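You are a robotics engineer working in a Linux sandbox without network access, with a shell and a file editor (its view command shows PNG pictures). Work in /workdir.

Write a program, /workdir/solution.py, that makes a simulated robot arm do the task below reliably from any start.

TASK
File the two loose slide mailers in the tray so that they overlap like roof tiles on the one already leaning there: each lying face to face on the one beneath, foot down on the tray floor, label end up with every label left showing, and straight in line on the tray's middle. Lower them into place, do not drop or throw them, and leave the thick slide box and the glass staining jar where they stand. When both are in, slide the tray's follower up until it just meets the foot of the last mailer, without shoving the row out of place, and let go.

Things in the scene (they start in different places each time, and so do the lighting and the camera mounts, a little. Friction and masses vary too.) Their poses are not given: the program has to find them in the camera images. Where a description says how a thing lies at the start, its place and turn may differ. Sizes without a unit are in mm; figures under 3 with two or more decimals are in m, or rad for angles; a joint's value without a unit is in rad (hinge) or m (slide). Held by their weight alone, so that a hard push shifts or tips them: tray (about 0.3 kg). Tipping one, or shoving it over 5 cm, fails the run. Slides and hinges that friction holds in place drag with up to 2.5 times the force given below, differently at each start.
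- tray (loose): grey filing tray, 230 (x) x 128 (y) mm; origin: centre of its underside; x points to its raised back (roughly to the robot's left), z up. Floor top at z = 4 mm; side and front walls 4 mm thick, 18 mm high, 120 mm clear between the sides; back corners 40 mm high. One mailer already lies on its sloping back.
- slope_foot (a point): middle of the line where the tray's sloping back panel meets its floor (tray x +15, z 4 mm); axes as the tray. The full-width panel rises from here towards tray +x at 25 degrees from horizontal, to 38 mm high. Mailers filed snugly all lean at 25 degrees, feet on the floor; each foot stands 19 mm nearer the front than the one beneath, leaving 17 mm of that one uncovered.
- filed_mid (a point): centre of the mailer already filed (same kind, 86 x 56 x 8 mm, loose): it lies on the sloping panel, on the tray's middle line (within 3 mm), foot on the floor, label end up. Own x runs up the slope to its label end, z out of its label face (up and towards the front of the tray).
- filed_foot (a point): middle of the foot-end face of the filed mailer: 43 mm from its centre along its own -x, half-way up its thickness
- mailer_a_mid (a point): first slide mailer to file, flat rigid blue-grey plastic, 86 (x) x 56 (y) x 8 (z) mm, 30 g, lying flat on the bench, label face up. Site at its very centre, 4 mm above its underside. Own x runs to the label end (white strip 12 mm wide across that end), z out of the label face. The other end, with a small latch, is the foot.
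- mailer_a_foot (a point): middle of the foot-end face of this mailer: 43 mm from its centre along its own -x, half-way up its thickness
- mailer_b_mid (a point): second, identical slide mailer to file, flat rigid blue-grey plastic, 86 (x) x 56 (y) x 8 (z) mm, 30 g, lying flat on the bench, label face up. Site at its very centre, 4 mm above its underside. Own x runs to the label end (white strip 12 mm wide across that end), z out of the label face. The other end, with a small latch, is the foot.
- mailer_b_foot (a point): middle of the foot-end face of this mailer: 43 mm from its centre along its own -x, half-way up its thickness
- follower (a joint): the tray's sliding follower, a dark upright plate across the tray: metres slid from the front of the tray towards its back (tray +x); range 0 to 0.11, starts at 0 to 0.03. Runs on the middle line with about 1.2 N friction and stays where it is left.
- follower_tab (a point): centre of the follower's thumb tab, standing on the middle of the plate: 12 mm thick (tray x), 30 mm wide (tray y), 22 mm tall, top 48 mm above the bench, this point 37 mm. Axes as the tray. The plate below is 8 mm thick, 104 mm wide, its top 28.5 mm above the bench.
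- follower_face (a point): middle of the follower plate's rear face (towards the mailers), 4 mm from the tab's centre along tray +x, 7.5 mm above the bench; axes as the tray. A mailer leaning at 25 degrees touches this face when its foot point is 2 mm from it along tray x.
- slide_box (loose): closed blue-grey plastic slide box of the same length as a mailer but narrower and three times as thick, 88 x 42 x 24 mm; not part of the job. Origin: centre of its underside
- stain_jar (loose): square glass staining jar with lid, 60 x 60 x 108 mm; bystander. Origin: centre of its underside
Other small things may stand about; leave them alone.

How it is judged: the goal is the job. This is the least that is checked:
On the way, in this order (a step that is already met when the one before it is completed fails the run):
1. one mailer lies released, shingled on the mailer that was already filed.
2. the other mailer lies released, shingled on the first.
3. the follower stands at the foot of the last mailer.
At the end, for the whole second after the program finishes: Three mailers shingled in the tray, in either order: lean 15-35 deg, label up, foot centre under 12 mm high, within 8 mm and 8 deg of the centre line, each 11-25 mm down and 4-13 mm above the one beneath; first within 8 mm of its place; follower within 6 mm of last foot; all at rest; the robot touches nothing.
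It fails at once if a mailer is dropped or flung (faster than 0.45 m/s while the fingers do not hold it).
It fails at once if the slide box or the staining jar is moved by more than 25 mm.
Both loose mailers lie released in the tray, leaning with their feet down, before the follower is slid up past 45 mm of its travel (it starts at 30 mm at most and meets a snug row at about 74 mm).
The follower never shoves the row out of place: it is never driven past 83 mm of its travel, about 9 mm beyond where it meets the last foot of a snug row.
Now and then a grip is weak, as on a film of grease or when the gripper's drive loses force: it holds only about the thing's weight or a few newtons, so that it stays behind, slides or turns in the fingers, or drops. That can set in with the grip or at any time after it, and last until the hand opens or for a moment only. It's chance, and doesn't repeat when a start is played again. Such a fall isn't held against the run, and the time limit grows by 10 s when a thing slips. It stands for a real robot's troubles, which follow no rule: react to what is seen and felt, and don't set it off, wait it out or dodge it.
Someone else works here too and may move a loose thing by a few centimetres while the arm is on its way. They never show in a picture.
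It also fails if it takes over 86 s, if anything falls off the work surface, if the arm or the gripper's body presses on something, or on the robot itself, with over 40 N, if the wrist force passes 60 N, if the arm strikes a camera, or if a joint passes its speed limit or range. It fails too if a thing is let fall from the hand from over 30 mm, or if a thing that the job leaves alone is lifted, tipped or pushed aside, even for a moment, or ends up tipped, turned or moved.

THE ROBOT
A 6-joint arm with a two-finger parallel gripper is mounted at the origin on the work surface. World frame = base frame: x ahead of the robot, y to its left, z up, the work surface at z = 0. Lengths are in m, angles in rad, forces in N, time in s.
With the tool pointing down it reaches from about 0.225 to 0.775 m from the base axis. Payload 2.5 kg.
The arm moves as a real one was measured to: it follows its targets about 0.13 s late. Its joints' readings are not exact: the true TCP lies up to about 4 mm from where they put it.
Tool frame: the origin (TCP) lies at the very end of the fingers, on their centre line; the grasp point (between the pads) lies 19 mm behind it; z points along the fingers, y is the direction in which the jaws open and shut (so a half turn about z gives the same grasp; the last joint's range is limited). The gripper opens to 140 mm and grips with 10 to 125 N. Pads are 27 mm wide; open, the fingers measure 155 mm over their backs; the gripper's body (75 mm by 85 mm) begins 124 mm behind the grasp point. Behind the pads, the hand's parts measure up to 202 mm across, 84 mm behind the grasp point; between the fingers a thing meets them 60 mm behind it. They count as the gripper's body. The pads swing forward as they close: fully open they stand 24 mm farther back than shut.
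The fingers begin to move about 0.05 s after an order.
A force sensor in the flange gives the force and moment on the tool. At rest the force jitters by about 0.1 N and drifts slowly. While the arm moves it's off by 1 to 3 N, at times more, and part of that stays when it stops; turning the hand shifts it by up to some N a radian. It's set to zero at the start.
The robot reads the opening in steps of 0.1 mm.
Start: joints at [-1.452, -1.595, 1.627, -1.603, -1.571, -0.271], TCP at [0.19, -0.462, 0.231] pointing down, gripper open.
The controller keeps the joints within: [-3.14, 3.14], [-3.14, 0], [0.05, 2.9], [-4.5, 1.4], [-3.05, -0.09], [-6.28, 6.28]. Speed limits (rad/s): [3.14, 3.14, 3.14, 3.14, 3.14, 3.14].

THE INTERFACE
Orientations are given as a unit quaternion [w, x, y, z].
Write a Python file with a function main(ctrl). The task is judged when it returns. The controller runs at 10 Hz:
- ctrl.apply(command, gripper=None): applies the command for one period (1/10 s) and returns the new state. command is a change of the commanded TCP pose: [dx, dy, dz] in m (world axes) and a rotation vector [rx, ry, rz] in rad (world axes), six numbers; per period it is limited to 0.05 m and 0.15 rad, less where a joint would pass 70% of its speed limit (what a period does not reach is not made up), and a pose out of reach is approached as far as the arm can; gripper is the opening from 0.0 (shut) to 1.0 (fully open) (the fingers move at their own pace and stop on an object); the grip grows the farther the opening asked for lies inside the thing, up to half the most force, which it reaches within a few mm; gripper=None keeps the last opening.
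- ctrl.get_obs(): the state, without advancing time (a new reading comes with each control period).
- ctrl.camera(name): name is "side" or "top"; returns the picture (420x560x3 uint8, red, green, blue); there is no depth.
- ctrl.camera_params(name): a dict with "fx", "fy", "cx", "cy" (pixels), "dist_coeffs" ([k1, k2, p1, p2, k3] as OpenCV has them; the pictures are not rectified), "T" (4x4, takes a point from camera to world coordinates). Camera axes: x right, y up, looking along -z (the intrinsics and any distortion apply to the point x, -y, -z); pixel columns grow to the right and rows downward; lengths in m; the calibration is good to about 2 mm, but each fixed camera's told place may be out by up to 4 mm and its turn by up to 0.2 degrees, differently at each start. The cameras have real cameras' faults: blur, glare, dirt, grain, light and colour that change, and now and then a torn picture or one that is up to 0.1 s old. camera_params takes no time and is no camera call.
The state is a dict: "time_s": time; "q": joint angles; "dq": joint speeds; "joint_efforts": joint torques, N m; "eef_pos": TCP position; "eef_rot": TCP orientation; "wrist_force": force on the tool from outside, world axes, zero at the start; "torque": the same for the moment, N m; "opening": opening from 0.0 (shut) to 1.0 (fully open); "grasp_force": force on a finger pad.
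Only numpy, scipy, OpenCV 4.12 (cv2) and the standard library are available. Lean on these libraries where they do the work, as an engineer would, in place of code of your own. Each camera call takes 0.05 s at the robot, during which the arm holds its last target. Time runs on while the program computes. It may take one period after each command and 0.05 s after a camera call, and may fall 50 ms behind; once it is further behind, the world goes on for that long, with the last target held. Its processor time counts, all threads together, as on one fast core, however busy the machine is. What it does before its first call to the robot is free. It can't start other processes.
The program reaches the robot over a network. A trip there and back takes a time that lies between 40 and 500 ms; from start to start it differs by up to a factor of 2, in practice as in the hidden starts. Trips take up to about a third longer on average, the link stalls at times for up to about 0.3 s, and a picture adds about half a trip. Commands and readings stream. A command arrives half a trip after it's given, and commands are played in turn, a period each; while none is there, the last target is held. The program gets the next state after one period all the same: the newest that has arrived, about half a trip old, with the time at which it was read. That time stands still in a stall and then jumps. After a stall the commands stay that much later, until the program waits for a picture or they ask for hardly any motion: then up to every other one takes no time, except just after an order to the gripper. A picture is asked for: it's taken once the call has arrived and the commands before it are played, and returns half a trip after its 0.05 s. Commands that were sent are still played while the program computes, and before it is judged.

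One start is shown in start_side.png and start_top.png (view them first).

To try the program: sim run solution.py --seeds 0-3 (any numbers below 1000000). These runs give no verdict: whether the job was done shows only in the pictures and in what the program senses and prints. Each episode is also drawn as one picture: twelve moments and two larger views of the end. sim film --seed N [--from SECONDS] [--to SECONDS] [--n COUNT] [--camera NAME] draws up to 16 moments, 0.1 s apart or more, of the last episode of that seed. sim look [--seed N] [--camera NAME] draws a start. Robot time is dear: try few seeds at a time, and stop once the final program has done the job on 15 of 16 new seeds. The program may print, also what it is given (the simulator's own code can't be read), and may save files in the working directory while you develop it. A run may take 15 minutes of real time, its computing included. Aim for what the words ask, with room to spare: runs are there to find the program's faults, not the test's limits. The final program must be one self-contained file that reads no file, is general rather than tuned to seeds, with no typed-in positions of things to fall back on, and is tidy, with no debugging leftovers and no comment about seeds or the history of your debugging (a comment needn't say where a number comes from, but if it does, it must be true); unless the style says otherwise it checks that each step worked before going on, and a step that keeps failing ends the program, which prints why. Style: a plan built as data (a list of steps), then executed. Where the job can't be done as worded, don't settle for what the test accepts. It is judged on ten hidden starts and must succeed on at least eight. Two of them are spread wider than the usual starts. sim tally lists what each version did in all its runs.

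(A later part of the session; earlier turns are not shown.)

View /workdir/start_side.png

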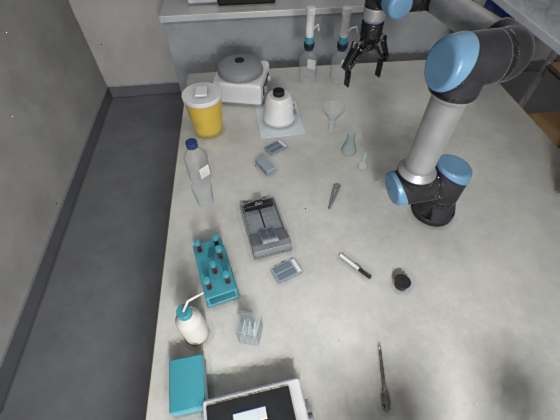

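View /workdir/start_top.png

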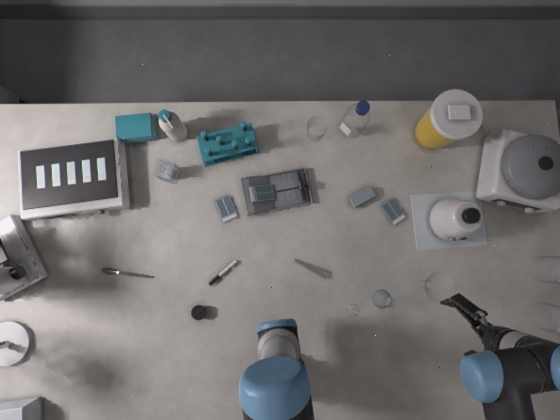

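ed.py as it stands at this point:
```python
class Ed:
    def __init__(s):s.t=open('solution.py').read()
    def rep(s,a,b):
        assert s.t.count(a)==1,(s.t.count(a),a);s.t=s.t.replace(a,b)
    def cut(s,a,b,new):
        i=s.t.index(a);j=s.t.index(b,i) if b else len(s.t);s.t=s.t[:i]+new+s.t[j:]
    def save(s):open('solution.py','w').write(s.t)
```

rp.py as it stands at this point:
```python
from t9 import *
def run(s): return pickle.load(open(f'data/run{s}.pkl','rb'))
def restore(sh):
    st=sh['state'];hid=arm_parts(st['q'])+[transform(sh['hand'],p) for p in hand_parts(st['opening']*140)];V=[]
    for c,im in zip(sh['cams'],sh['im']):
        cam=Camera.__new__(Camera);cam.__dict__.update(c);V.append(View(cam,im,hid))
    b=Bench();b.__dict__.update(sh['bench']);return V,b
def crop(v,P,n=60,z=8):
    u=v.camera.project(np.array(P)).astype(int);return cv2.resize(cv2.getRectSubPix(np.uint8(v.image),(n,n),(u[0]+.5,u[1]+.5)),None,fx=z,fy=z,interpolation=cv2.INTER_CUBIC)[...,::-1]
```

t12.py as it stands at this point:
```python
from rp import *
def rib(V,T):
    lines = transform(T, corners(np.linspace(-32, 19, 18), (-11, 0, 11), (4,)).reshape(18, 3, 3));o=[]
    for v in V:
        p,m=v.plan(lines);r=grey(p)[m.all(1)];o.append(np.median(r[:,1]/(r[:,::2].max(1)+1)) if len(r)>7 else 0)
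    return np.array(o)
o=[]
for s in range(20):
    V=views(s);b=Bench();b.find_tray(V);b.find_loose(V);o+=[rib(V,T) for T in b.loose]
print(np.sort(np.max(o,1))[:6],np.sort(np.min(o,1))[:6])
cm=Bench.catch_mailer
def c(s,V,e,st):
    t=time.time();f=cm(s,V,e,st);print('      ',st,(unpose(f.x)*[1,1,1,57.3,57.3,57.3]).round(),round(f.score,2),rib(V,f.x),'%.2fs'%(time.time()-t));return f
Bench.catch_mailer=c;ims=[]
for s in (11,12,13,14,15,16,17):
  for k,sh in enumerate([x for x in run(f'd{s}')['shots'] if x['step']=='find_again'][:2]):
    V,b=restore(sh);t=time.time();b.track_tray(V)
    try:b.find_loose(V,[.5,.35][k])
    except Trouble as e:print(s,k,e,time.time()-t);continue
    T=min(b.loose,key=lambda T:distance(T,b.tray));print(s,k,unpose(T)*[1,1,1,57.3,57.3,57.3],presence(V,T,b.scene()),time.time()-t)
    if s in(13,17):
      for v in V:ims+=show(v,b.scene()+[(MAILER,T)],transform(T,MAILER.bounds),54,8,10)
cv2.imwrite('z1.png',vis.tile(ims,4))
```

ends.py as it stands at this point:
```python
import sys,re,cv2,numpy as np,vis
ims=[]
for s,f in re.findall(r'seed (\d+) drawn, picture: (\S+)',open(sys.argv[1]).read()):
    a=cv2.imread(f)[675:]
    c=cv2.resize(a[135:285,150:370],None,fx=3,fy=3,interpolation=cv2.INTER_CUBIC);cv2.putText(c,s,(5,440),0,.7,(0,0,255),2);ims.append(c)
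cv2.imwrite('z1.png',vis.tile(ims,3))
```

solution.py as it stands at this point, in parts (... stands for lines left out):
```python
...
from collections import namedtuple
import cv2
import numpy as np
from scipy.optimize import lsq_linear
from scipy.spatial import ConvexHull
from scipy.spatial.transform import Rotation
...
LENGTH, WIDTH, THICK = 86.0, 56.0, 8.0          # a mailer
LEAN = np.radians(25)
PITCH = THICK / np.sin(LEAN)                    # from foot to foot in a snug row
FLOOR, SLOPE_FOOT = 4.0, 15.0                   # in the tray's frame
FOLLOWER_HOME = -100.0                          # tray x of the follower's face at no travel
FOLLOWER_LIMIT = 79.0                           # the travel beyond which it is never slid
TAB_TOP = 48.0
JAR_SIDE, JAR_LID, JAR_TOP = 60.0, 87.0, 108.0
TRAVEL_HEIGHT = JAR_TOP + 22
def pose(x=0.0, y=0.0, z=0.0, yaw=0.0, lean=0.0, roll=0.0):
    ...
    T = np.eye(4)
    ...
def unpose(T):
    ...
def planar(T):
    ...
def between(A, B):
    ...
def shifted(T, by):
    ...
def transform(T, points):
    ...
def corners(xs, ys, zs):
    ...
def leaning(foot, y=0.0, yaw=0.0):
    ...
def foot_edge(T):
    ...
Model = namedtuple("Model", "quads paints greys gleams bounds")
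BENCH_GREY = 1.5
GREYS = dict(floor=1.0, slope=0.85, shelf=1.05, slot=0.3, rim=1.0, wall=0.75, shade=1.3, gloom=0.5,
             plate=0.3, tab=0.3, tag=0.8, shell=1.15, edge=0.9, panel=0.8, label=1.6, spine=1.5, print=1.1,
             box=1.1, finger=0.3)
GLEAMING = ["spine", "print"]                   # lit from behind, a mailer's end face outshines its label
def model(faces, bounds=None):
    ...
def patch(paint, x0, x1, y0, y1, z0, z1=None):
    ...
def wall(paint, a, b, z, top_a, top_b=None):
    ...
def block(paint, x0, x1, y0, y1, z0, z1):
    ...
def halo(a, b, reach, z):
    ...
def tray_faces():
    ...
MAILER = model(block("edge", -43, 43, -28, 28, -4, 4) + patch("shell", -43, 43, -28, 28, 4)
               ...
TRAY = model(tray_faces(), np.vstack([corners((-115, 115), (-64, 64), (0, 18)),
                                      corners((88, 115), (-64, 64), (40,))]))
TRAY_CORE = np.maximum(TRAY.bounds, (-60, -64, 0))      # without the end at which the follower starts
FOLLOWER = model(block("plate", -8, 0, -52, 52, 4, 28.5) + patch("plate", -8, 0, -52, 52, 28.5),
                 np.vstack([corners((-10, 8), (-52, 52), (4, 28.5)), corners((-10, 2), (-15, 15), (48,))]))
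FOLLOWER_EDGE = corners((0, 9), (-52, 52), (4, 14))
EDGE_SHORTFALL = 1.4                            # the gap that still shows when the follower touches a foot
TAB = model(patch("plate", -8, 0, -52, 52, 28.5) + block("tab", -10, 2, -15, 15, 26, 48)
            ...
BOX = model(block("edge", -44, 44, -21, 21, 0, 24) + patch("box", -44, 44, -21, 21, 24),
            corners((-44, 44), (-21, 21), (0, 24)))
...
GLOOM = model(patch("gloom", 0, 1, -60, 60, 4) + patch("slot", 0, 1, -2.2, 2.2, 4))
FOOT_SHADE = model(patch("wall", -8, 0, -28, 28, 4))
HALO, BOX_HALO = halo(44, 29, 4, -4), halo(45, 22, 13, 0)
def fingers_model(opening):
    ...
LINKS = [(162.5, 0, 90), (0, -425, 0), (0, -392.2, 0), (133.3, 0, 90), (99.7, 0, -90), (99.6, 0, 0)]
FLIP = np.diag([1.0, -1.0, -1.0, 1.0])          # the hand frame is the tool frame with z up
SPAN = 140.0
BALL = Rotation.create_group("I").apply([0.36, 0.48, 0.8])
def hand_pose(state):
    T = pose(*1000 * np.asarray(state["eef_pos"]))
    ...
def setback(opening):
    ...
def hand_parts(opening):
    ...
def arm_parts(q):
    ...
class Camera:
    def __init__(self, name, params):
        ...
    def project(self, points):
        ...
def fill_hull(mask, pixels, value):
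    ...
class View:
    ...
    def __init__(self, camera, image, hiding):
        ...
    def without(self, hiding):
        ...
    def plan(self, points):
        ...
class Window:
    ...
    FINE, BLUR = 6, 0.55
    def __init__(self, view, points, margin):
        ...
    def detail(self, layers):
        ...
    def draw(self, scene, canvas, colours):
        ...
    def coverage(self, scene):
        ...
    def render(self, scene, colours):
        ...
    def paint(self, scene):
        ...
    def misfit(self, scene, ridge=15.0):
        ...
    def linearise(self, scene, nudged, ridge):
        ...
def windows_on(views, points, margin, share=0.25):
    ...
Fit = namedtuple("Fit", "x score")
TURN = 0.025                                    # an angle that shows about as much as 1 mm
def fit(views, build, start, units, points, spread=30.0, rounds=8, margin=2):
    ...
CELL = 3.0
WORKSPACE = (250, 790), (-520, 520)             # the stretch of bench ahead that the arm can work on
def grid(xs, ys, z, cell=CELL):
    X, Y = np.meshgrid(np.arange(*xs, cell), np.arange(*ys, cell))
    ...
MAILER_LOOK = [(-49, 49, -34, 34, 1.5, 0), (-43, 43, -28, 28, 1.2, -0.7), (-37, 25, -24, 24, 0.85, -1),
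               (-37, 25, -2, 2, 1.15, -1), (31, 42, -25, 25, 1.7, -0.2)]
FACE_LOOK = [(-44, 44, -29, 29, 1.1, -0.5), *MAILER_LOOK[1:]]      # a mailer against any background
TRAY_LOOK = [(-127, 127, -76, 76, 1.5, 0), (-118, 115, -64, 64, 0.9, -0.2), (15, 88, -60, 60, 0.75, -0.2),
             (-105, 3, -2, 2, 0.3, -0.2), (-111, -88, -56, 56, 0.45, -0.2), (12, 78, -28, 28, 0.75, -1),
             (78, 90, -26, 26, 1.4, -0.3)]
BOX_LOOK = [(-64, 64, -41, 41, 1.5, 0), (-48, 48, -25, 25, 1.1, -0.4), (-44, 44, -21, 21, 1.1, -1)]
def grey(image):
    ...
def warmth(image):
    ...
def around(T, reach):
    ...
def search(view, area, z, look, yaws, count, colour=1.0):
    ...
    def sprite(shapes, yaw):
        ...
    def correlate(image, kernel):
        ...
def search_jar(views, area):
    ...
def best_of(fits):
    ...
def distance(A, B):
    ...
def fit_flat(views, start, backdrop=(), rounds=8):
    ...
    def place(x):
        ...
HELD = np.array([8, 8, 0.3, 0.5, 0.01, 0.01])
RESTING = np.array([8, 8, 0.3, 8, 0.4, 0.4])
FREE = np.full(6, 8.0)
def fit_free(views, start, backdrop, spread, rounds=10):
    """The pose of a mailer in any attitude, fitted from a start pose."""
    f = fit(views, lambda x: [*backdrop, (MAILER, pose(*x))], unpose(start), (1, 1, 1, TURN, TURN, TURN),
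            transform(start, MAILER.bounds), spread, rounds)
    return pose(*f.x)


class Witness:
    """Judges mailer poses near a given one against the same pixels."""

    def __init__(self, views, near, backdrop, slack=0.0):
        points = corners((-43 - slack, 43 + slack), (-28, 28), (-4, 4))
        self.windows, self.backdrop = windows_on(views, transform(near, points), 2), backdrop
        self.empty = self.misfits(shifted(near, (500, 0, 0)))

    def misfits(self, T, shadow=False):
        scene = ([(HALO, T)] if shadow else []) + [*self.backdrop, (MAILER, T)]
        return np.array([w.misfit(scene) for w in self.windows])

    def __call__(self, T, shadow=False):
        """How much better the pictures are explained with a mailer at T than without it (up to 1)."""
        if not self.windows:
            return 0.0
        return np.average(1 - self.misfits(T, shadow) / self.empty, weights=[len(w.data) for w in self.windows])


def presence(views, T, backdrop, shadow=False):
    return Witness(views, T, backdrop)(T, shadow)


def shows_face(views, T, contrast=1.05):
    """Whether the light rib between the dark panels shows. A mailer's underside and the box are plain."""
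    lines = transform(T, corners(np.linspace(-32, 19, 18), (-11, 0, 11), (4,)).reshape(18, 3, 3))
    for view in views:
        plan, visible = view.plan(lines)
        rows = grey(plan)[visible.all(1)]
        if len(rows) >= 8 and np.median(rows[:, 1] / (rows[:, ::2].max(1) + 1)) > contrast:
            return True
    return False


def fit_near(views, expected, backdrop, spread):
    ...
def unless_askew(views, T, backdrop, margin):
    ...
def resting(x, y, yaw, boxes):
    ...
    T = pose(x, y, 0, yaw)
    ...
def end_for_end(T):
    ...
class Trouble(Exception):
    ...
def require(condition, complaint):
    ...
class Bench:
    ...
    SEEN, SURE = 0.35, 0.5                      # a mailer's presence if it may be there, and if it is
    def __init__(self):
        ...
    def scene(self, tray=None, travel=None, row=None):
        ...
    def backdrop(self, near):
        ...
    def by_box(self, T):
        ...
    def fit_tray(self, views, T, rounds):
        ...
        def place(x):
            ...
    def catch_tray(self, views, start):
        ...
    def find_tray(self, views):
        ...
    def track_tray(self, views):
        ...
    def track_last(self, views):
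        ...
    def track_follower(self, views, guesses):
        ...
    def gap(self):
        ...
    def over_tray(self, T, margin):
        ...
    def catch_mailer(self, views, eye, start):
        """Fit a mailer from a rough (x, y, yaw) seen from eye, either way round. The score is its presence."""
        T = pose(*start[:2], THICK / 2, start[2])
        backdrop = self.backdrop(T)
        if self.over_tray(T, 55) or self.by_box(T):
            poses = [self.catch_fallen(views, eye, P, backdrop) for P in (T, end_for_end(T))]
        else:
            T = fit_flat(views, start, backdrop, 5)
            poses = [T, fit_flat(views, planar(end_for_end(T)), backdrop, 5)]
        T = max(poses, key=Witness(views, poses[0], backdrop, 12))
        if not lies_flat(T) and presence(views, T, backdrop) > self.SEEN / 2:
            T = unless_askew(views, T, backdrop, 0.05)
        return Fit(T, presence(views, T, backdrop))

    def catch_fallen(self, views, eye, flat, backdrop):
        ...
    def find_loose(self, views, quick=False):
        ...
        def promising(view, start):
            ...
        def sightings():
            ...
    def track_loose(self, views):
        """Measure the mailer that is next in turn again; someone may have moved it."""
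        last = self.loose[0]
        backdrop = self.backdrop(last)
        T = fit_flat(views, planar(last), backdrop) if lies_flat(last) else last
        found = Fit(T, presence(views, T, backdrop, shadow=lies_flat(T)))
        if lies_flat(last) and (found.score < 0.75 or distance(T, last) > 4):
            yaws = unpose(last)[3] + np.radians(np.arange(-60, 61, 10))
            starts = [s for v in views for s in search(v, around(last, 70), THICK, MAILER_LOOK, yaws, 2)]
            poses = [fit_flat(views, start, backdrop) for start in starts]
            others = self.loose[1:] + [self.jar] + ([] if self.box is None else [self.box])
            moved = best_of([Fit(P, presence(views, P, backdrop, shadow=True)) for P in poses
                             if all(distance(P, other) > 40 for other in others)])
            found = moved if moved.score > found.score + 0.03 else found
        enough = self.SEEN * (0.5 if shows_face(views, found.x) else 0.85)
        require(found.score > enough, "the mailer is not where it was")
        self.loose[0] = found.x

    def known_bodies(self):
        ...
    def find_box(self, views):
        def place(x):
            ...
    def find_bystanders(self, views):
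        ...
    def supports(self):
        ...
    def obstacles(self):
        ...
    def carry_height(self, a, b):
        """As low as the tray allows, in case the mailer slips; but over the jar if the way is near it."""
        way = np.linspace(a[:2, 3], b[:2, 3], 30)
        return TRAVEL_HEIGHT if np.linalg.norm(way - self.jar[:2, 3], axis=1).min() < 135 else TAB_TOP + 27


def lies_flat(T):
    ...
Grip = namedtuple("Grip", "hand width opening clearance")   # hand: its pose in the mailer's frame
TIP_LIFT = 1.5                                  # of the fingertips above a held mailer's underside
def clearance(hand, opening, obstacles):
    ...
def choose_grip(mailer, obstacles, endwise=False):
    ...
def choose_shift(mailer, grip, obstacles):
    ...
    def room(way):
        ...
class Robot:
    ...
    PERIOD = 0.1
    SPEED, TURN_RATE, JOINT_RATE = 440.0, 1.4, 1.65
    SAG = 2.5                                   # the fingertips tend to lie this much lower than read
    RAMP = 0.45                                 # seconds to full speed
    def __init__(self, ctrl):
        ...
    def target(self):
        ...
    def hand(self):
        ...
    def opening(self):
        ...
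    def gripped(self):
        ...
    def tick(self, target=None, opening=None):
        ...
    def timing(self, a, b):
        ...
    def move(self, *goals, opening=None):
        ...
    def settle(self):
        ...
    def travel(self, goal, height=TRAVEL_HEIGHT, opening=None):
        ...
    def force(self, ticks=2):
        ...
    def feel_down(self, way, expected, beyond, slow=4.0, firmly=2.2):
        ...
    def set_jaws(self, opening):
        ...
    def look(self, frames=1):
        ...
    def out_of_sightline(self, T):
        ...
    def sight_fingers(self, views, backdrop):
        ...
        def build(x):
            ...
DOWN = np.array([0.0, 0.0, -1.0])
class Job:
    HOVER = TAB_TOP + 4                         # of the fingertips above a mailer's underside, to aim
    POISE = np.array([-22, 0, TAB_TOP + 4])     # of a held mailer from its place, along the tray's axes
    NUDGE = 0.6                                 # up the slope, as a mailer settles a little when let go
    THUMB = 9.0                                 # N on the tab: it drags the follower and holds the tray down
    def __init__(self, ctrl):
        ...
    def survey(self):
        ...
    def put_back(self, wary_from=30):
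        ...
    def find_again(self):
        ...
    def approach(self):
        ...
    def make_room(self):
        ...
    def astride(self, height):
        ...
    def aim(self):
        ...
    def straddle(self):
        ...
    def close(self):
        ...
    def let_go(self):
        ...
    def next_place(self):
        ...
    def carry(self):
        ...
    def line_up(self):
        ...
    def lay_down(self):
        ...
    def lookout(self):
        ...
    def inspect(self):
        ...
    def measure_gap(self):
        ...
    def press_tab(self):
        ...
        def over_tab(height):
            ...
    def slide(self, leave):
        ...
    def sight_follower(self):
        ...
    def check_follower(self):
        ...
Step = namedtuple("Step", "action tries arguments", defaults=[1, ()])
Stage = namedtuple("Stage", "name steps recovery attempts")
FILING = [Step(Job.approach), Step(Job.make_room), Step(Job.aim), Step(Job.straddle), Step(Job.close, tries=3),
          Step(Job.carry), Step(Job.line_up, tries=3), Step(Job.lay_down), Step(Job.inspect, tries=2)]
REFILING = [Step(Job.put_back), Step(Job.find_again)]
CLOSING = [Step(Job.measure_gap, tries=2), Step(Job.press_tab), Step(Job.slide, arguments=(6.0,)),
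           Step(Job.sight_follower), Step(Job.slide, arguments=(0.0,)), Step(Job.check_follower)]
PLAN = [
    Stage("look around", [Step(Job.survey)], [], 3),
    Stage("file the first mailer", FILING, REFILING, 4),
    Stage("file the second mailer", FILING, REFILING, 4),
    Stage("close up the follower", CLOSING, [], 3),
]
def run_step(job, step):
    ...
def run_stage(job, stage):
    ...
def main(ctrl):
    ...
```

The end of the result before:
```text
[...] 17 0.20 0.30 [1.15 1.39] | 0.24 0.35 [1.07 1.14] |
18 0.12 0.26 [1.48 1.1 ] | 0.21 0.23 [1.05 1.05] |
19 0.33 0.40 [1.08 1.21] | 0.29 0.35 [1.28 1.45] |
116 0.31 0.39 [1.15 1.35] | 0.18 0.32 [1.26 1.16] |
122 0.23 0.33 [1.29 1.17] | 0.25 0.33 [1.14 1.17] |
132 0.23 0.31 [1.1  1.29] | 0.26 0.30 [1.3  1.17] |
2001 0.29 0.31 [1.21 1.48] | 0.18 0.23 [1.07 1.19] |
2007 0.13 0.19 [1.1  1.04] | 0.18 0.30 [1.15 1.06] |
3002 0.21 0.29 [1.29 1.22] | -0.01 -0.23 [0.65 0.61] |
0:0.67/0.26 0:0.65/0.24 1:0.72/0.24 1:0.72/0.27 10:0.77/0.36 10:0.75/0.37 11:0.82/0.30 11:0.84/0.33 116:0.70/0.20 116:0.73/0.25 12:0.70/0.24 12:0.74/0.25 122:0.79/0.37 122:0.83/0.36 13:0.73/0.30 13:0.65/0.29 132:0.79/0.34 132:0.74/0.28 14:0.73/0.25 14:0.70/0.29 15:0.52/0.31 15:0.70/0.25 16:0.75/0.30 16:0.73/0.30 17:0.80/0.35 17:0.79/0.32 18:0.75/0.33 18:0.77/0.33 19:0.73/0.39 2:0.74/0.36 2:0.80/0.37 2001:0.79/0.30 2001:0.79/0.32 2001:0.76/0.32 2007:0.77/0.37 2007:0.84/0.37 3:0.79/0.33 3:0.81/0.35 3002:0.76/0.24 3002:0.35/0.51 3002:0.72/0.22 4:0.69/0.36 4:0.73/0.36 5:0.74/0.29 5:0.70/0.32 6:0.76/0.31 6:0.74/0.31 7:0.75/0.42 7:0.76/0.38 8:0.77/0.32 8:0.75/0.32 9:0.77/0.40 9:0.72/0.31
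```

```bash
cd /workdir && python3 - <<'E'
from ed import *
e=Ed()
e.rep('''        T = max(poses, key=Witness(views, poses[0], backdrop, 12))
        if not''','''        T = max(poses, key=Witness(views, poses[0], backdrop, 12, shadow=all(map(lies_flat, poses))))
        if not''')
e.cut('class Witness','def shows_face','''class Witness:
    """Judges mailer poses near a given one against the same pixels, if asked with a shadow around them."""

    def __init__(self, views, near, backdrop, slack=0.0, shadow=False):
        points = corners((-43 - slack, 43 + slack), (-28, 28), (-4, 4))
        self.windows, self.backdrop, self.shadow = windows_on(views, transform(near, points), 2), backdrop, shadow
        self.empty = self.misfits(shifted(near, (500, 0, 0)))

    def misfits(self, T):
        scene = ([(HALO, T)] if self.shadow else []) + [*self.backdrop, (MAILER, T)]
        return np.array([w.misfit(scene) for w in self.windows])

    def __call__(self, T):
        """How much better the pictures are explained with a mailer at T than without it (up to 1)."""
        if not self.windows:
            return 0.0
        return np.average(1 - self.misfits(T) / self.empty, weights=[len(w.data) for w in self.windows])


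def lies_flat(T):
    return abs(T[2, 3] - THICK / 2) < 1.5 and T[2, 2] > 0.997


def presence(views, T, backdrop):
    return Witness(views, T, backdrop, shadow=lies_flat(T))(T)


''')
e.rep('''else TAB_TOP + 27


def lies_flat(T):
    return abs(T[2, 3] - THICK / 2) < 1.5 and T[2, 2] > 0.997
''','''else TAB_TOP + 27
''')
e.rep(', backdrop, shadow=lies_flat(T)))',', backdrop))')
e.rep(', backdrop, shadow=True))',', backdrop))')
e.save()
E
cat > t21.py <<'E'
from rp import *
for s in list(range(20))+[116,122,132,2001,2007,3002]:
    if s<20:V=views(s)
    else:V,_=restore(run(s)['shots'][0])
    b=Bench();b.find_tray(V);b.track_tray(V);b.find_loose(V);o=[]
    for v in V:
      for c in search(v, WORKSPACE, THICK, MAILER_LOOK, np.radians(np.arange(0, 360, 12)), 5):
        if b.over_tray(pose(*c[:2]),0):continue
        f=b.catch_mailer(V,v.camera.T[:3,3],c);d=min(distance(f.x,T) for T in b.loose)
        o.append('%s%.2f%s'%('*' if d<3 else '~' if d<25 else '',f.score,'F' if shows_face(V,f.x) else ''))
    print(s,*o,[planar(T)[2].round(1) for T in b.loose])
E
python3 t21.py; python3 t12.py | grep -v '^  '
```

```text
0 *0.85F *0.84F 0.12 0.19 *0.84F *0.85F ~0.42F [np.float64(-2.3), np.float64(-1.8)]
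1 *0.74F *0.79F 0.29 0.19 *0.79F *0.74F 0.38 0.19 [np.float64(-1.7), np.float64(-2.3)]
2 *0.84F *0.81F 0.24 0.14 *0.81F *0.84F 0.22 0.27 [np.float64(-0.4), np.float64(1.1)]
3 *0.74F *0.73F ~0.21 *0.73F *0.74F 0.23 0.23 0.09 [np.float64(0.3), np.float64(2.0)]
4 *0.82F *0.65F 0.14 0.19 *0.82F *0.65F 0.36 0.24 *0.82F [np.float64(-1.9), np.float64(-2.0)]
5 *0.83F *0.71F 0.25 0.07 *0.71F *0.82F 0.25 0.23 [np.float64(0.5), np.float64(2.3)]
6 *0.77F *0.77F 0.15 0.26 *0.77F *0.77F ~0.19 0.12 *0.39F [np.float64(-2.4), np.float64(0.6)]
7 *0.82F *0.83F *0.83F 0.23 *0.82F *0.83F 0.20 0.22 ~0.22 [np.float64(-1.0), np.float64(-2.2)]
8 *0.84F *0.75F 0.27 0.23F *0.75F *0.84F 0.35 0.28 [np.float64(-0.2), np.float64(-2.7)]
9 *0.79F *0.70F ~0.55F *0.79F ~0.65F ~0.16 [np.float64(1.2), np.float64(-1.2)]
10 *0.80F *0.75F 0.11 *0.75F *0.80F 0.22 0.25 [np.float64(2.8), np.float64(-2.8)]
11 *0.89F *0.83F *0.86F 0.16 *0.89F *0.83F *0.86F ~0.23 0.24 [np.float64(-1.6), np.float64(-2.4)]
12 *0.66F *0.76F 0.19 0.08 *0.67F *0.76F 0.20 [np.float64(3.1), np.float64(-2.2)]
13 *0.88F *0.84F 0.38 0.15 *0.84F *0.88F 0.38 0.41 *0.87F [np.float64(-1.7), np.float64(-1.4)]
14 *0.82F *0.82F 0.28 0.13 *0.82F *0.81F 0.34 0.16 [np.float64(0.5), np.float64(-0.1)]
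15 *0.78F *0.83F 0.27 0.25 *0.79F 0.35 *0.84F 0.39 ~0.47F [np.float64(-2.1), np.float64(-1.5)]
16 *0.81F *0.71F 0.25 ~0.20 *0.71F *0.81F 0.28 0.18F [np.float64(-3.1), np.float64(1.9)]
17 *0.85F *0.87F 0.22 0.11 *0.85F *0.87F 0.42 ~0.42F 0.32 [np.float64(-1.5), np.float64(-1.1)]
18 *0.71F *0.79F ~0.59F *0.71F *0.79F 0.36 [np.float64(1.1), np.float64(-1.6)]
19 *0.85F *0.79F 0.16 0.18 *0.85F *0.79F 0.11 0.17 0.26 [np.float64(-1.4), np.float64(-1.1)]
116 *0.84F *0.86F *0.84F *0.86F 0.19F 0.29 [np.float64(0.1), np.float64(-2.8)]
122 *0.78F *0.81F ~0.48F 0.25 *0.81F *0.79F 0.34 0.39 0.18 [np.float64(1.1), np.float64(1.9)]
132 *0.83F *0.76F ~0.44F 0.21 *0.83F *0.76F 0.34 0.31 [np.float64(-2.7), np.float64(1.4)]
2001 *0.77F *0.58F *0.77F *0.58F ~0.44F 0.32 [np.float64(-2.0), np.float64(-2.9)]
2007 *0.78F *0.77F 0.25F 0.21 *0.77F *0.78F 0.35 0.25 0.26F [np.float64(3.0), np.float64(2.3)]
3002 *0.71F *0.66F 0.24 *0.71F *0.66F ~0.57F 0.21 [np.float64(1.4), np.float64(2.9)]
[1.12 1.13 1.14 1.14 1.14 1.14] [1.03 1.08 1.09 1.09 1.09 1.1 ]
11 0 [477.26 -34.74  20.06  70.52  17.08   0.15] 0.795772185912391 0.5985672473907471
12 0 [469.31 180.87  20.77  76.53  16.61   0.04] 0.7515104973640181 1.3890540599822998
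13 0 only 0 of 1 loose mailers are to be seen label up 1.0691168308258057
13 1 only 0 of 1 loose mailers are to be seen label up 1.0303001403808594
14 0 [ 561.31 -118.46   22.11   72.37  -16.5    14.48] 0.7067729594715839 0.7821118831634521
15 0 only 1 of 2 loose mailers are to be seen label up 1.495420217514038
15 1 only 1 of 2 loose mailers are to be seen label up 1.2574748992919922
16 0 [624.31  73.01  20.56  89.11  17.18  -0.35] 0.7052331308569132 1.3875548839569092
17 0 [642.46 -61.57  29.18  53.37  14.92  13.27] 0.6097388786112659 1.0815179347991943
17 1 [642.52 -61.62  29.1   53.33  14.89  13.36] 0.617364897289929 0.8469042778015137
```

```bash
cd /workdir && python3 - <<'E'
from ed import *
e=Ed()
e.rep('''            T = fit_flat(views, start, backdrop, 5)
            poses = [T, fit_flat(views, planar(end_for_end(T)), backdrop, 5)]
''','''            poses = [fit_flat(views, start, backdrop, 5)]
            for _ in range(2):
                poses.append(fit_flat(views, planar(end_for_end(poses[-1])), backdrop, 5))
''')
e.save()
E
python3 t21.py | cut -d'[' -f1
```

```text
0 *0.85F *0.84F 0.12 0.19 *0.84F *0.85F ~0.56F 
1 *0.74F *0.79F 0.29 0.19 *0.79F *0.74F 0.38 0.19 
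2 *0.84F *0.81F 0.24 0.16 *0.81F *0.84F 0.22 0.27 
3 *0.75F *0.73F ~0.20 *0.73F *0.75F 0.23 0.23 0.10 
4 *0.82F *0.65F 0.18 0.19 *0.82F *0.65F 0.37 0.24 *0.82F 
5 *0.83F *0.71F 0.25 0.07 *0.71F *0.83F 0.25 0.23 
6 *0.77F *0.77F 0.15 0.26 *0.77F *0.77F ~0.25 0.12 ~0.41F 
7 *0.82F *0.83F *0.83F 0.21 *0.82F *0.83F 0.19 0.22 ~0.24 
8 *0.84F *0.75F 0.27 0.23F *0.75F *0.84F 0.35 0.28 
9 *0.79F *0.70F ~0.55F *0.79F *0.70F ~0.20 
10 *0.80F *0.76F 0.14 *0.76F *0.80F 0.22 0.25 
11 *0.89F *0.83F *0.86F 0.17 *0.89F *0.83F *0.86F ~0.29 0.24 
12 *0.66F *0.76F 0.19 0.09 *0.67F *0.76F 0.20 
13 *0.88F *0.84F 0.38 0.15 *0.84F *0.88F 0.38 0.41 *0.87F 
14 *0.82F *0.82F 0.28 0.13 *0.82F *0.81F 0.34 0.16 
15 *0.78F *0.84F 0.27 0.25 *0.79F 0.35 *0.84F 0.39 ~0.56F 
16 *0.81F *0.71F 0.25 ~0.21 *0.71F *0.81F 0.28 0.21F 
17 *0.85F *0.87F 0.22 0.11 *0.85F *0.87F 0.42 ~0.67F 0.32 
18 *0.71F *0.79F ~0.59F *0.71F *0.79F 0.36 
19 *0.85F *0.80F 0.17 0.18 *0.85F *0.80F 0.10 0.20 0.27 
116 *0.84F *0.86F *0.84F *0.87F 0.20F 0.29 
122 *0.79F *0.81F ~0.62F 0.25 *0.81F *0.79F 0.34 0.39 0.18 
132 *0.83F *0.76F ~0.55F 0.22 *0.83F *0.76F 0.34 0.31 
2001 *0.77F *0.59F *0.77F *0.59F ~0.48F 0.33 
2007 *0.78F *0.77F 0.25F 0.21 *0.77F *0.78F 0.35 0.25 0.26F 
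3002 *0.71F *0.66F 0.25 *0.71F *0.66F ~0.57F 0.21
```

```bash
cd /workdir && python3 - <<'E'
from ed import *
e=Ed()
e.rep('''            poses = [fit_flat(views, start, backdrop, 5)]
            for _ in range(2):
                poses.append(fit_flat(views, planar(end_for_end(poses[-1])), backdrop, 5))
''','''            T = fit_flat(views, start, backdrop, 5)
            poses = [T, fit_flat(views, planar(end_for_end(T)), backdrop, 5)]
''')
e.save()
E
awk 'length>120' solution.py; md5sum solution.py; sim run solution.py --seeds 4000-4007 | tee f2.log | sed -E 's/ +/ /g; s/\(forces smoothed.*limit\)//' | grep -v -E 'drawn|printed'; python3 ends.py f2.log
```

View /workdir/z1.png

```text
07ef8fd343f2bdad06256a2a7b37de85  solution.py
seed 4000: ran (46.18 s, 1.76 s of it while the program computed)
 peaks : {'wrist_N': 10.91, 'joint_speed': 0.53}; upsets: ['mailer_a was moved 28 mm at 19.6 s']
 10.5 s, close: no firm grip (56.0 mm, 2 N)
 26.7 s, close: no firm grip (56.0 mm, 4 N)
 Done: the feet stand 19.8 and 19.5 mm apart, within 1.0 mm of the middle line; the gap at the follower is 0.2 mm.
seed 4001: ran (45.03 s, 2.05 s of it while the program computed)
 peaks : {'wrist_N': 10.81, 'joint_speed': 0.63}
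 Done: the feet stand 19.2 and 18.9 mm apart, within 0.4 mm of the middle line; the gap at the follower is -0.4 mm.
seed 4002: ran (44.88 s, 1.58 s of it while the program computed)
 peaks : {'wrist_N': 19.15, 'joint_speed': 0.46}; upsets: ['mailer_a was moved 17 mm at 1.8 s']
 Done: the feet stand 20.2 and 21.1 mm apart, within 1.7 mm of the middle line; the gap at the follower is 0.1 mm.
seed 4003: ran (45.36 s, 2.19 s of it while the program computed)
 peaks : {'wrist_N': 15.4, 'joint_speed': 0.66}
 10.2 s, close: no firm grip (56.1 mm, 10 N)
 Done: the feet stand 16.5 and 19.1 mm apart, within 1.1 mm of the middle line; the gap at the follower is 0.0 mm.
seed 4004: ran (45.2 s, 2.22 s of it while the program computed)
 peaks : {'wrist_N': 15.42, 'joint_speed': 0.43}; upsets: ['mailer_a was moved 32 mm at 2.8 s']
 26.4 s, close: no firm grip (56.0 mm, 3 N)
 Done: the feet stand 20.1 and 20.3 mm apart, within 0.4 mm of the middle line; the gap at the follower is 0.0 mm.
seed 4005: ran (45.48 s, 2.05 s of it while the program computed)
 peaks : {'wrist_N': 11.17, 'joint_speed': 0.61}
 Done: the feet stand 20.0 and 20.2 mm apart, within 1.3 mm of the middle line; the gap at the follower is 0.0 mm.
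seed 4006: ran (43.99 s, 2.51 s of it while the program computed)
 peaks : {'wrist_N': 16.21, 'joint_speed': 0.55}
 Done: the feet stand 19.1 and 20.2 mm apart, within 2.1 mm of the middle line; the gap at the follower is -0.1 mm.
seed 4007: ran (44.08 s, 2.33 s of it while the program computed)
 peaks : {'wrist_N': 11.83, 'joint_speed': 0.32}; upsets: ['mailer_a was moved 26 mm at 17.7 s']
 Done: the feet stand 18.7 and 19.7 mm apart, within 2.2 mm of the middle line; the gap at the follower is -0.6 mm.
8 run
```

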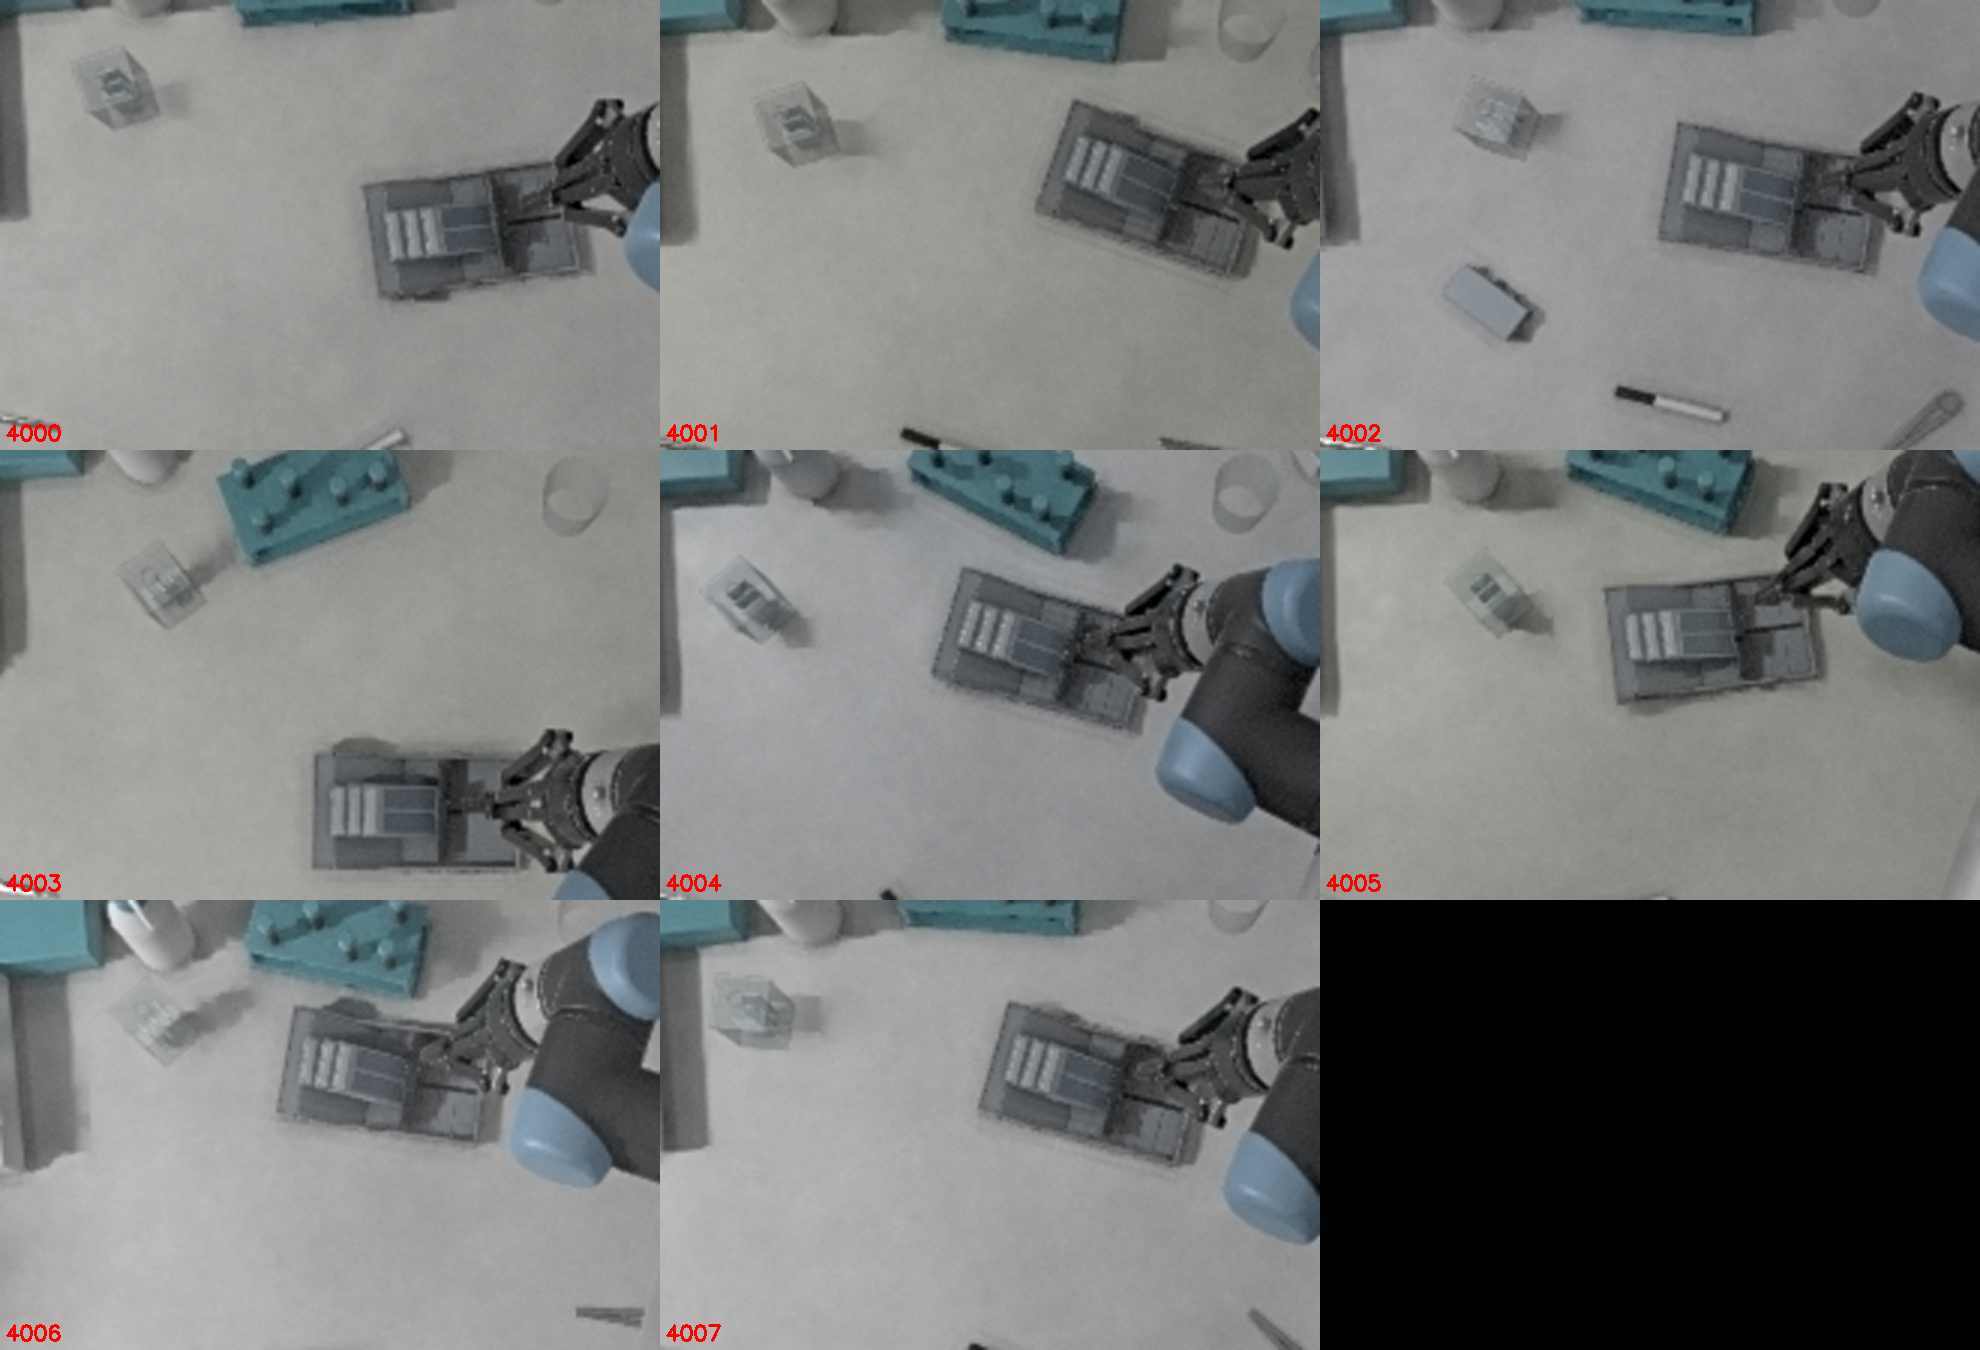

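```bash
cd /workdir && sim run solution.py --seeds 4008-4015 | tee f3.log | sed -E 's/ +/ /g; s/\(forces smoothed.*limit\)//' | grep -v -E 'drawn|printed'; python3 ends.py f3.log
```

View /workdir/z1.png

```text
seed 4008: ran (45.03 s, 2.13 s of it while the program computed)
 peaks : {'wrist_N': 24.21, 'joint_speed': 0.52}; upsets: ['mailer_a was moved 23 mm at 4.2 s']
 Done: the feet stand 20.6 and 20.1 mm apart, within 2.3 mm of the middle line; the gap at the follower is 0.0 mm.
seed 4009: ran (45.98 s, 2.29 s of it while the program computed)
 peaks : {'wrist_N': 11.65, 'joint_speed': 0.53}
 Done: the feet stand 20.3 and 20.5 mm apart, within 1.0 mm of the middle line; the gap at the follower is -1.5 mm.
seed 4010: ran (43.87 s, 2.41 s of it while the program computed)
 peaks : {'wrist_N': 11.84, 'joint_speed': 0.37}; upsets: ['mailer_a was moved 19 mm at 2.5 s']
 Done: the feet stand 19.6 and 19.5 mm apart, within 1.7 mm of the middle line; the gap at the follower is 0.3 mm.
seed 4011: ran (44.61 s, 2.48 s of it while the program computed)
 peaks : {'wrist_N': 13.54, 'joint_speed': 0.34}; upsets: ['mailer_a was moved 21 mm at 4.5 s']
 26.5 s, close: no firm grip (56.0 mm, 1 N)
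 Done: the feet stand 19.1 and 20.0 mm apart, within 1.8 mm of the middle line; the gap at the follower is -0.0 mm.
seed 4012: ran (43.28 s, 2.1 s of it while the program computed)
 peaks : {'wrist_N': 10.31, 'joint_speed': 0.38}
 Done: the feet stand 18.8 and 20.7 mm apart, within 2.0 mm of the middle line; the gap at the follower is -0.3 mm.
seed 4013: ran (44.84 s, 1.87 s of it while the program computed)
 peaks : {'wrist_N': 14.9, 'joint_speed': 0.54}
 Done: the feet stand 19.7 and 20.7 mm apart, within 2.4 mm of the middle line; the gap at the follower is 0.4 mm.
seed 4014: ran (45.36 s, 1.99 s of it while the program computed)
 peaks : {'wrist_N': 12.41, 'joint_speed': 0.47}; upsets: ['mailer_a was moved 34 mm at 3.1 s']
 Done: the feet stand 19.0 and 19.7 mm apart, within 1.1 mm of the middle line; the gap at the follower is -1.0 mm.
seed 4015: ran (44.91 s, 2.35 s of it while the program computed)
 peaks : {'wrist_N': 11.26, 'joint_speed': 0.62}
 Done: the feet stand 18.7 and 20.1 mm apart, within 2.0 mm of the middle line; the gap at the follower is 0.1 mm.
8 run
```

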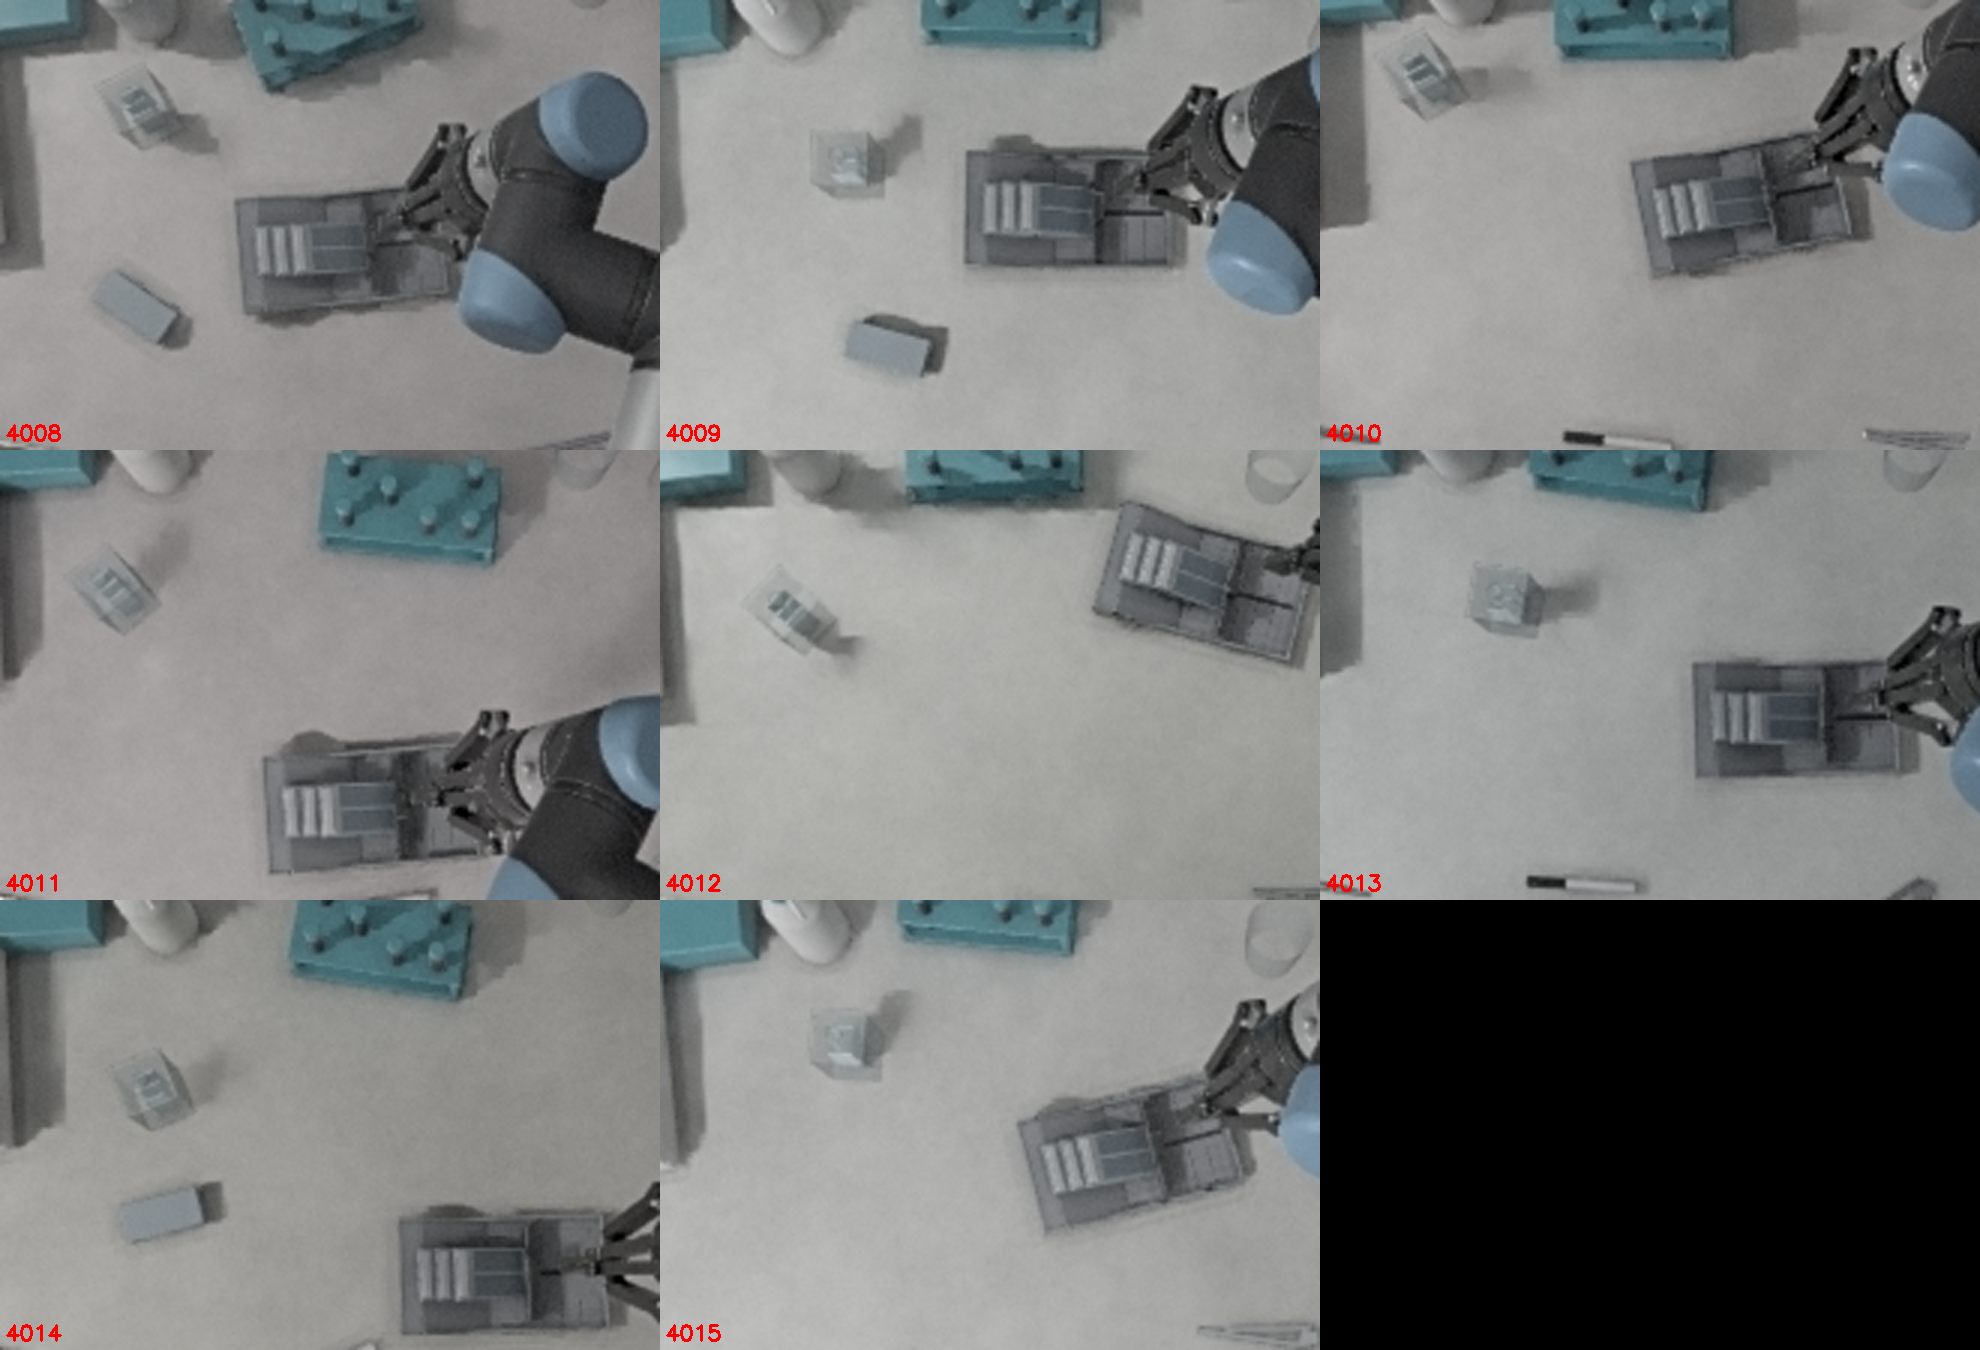

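```bash
cd /workdir && md5sum solution.py; wc -l solution.py; awk 'length>120' solution.py; grep -n -i -E 'seed|debug|pickle|open\(|imwrite|todo' solution.py; grep -n -E '^(import|from) |print\(' solution.py
python3 - <<'E'
import ast,re
t=open('solution.py').read();T=ast.parse(t)
n={x.name for x in ast.walk(T) if isinstance(x,(ast.FunctionDef,ast.ClassDef))}|{x.id for x in ast.walk(T) if isinstance(x,ast.Name) and x.id.isupper()}
print('unused',[a for a in n if len(re.findall(r'\b'+a+r'\b',t))<2])
E
sim tally | tail -25 | cut -c1-260; grep 'seed 4008 drawn' f3.log
```

```text
07ef8fd343f2bdad06256a2a7b37de85  solution.py
1314 solution.py
6:from collections import namedtuple
8:import cv2
9:import numpy as np
10:from scipy.optimize import lsq_linear
11:from scipy.spatial import ConvexHull
12:from scipy.spatial.transform import Rotation
1287:            print(f"{job.robot.state['time_s']:.1f} s, {step.action.__name__}: {trouble}")
1309:            print(f"Stopped: could not {stage.name}, because {trouble}.")
1313:    print(f"Done: the feet stand {first:.1f} and {second:.1f} mm apart, within {np.abs(feet[:, 1]).max():.1f} mm "
unused ['__call__', 'main']
versions 1-8: 38 runs
version 9, dev.py: 1 runs, on seeds 132; peak wrist force 11 N, highest fall 0 mm, largest shift of a thing to be left alone 0 mm
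version 10, dev.py: 4 runs, on seeds 11-14; peak wrist force 19 N, highest fall 41 mm, largest shift of a thing to be left alone 0 mm
version 11, dev.py: 1 runs, on seeds 132; peak wrist force 10 N, highest fall 0 mm, largest shift of a thing to be left alone 0 mm
version 12, dev.py: 1 runs, on seeds 132; peak wrist force 11 N, highest fall 0 mm, largest shift of a thing to be left alone 0 mm
version 13, dev.py: 4 runs, on seeds 13,15-17; peak wrist force 24 N, highest fall 32 mm, largest shift of a thing to be left alone 0 mm
version 14, dev.py: 4 runs, on seeds 13,17-19; peak wrist force 15 N, highest fall 66 mm, largest shift of a thing to be left alone 0 mm
version 15, solution.py: 8 runs, on seeds 2000-2007; peak wrist force 20 N, highest fall 0 mm, largest shift of a thing to be left alone 0 mm
version 16, dev.py: 2 runs, on seeds 2001,2007; peak wrist force 18 N, highest fall 0 mm, largest shift of a thing to be left alone 0 mm
version 17, dev.py: 2 runs, on seeds 2001,2007; peak wrist force 18 N, highest fall 0 mm, largest shift of a thing to be left alone 0 mm
version 18, solution.py: 6 runs, on seeds 3000-3005; peak wrist force 17 N, highest fall 0 mm, largest shift of a thing to be left alone 0 mm
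version 19, dev.py: 1 runs, on seeds 3002; peak wrist force 16 N, highest fall 0 mm, largest shift of a thing to be left alone 0 mm
version 20, solution.py as it stands: 16 runs, on seeds 4000-4015; peak wrist force 24 N, highest fall 0 mm, largest shift of a thing to be left alone 0 mm
seed 4008 drawn, picture: /workdir/pics/film_88_4008.png
```

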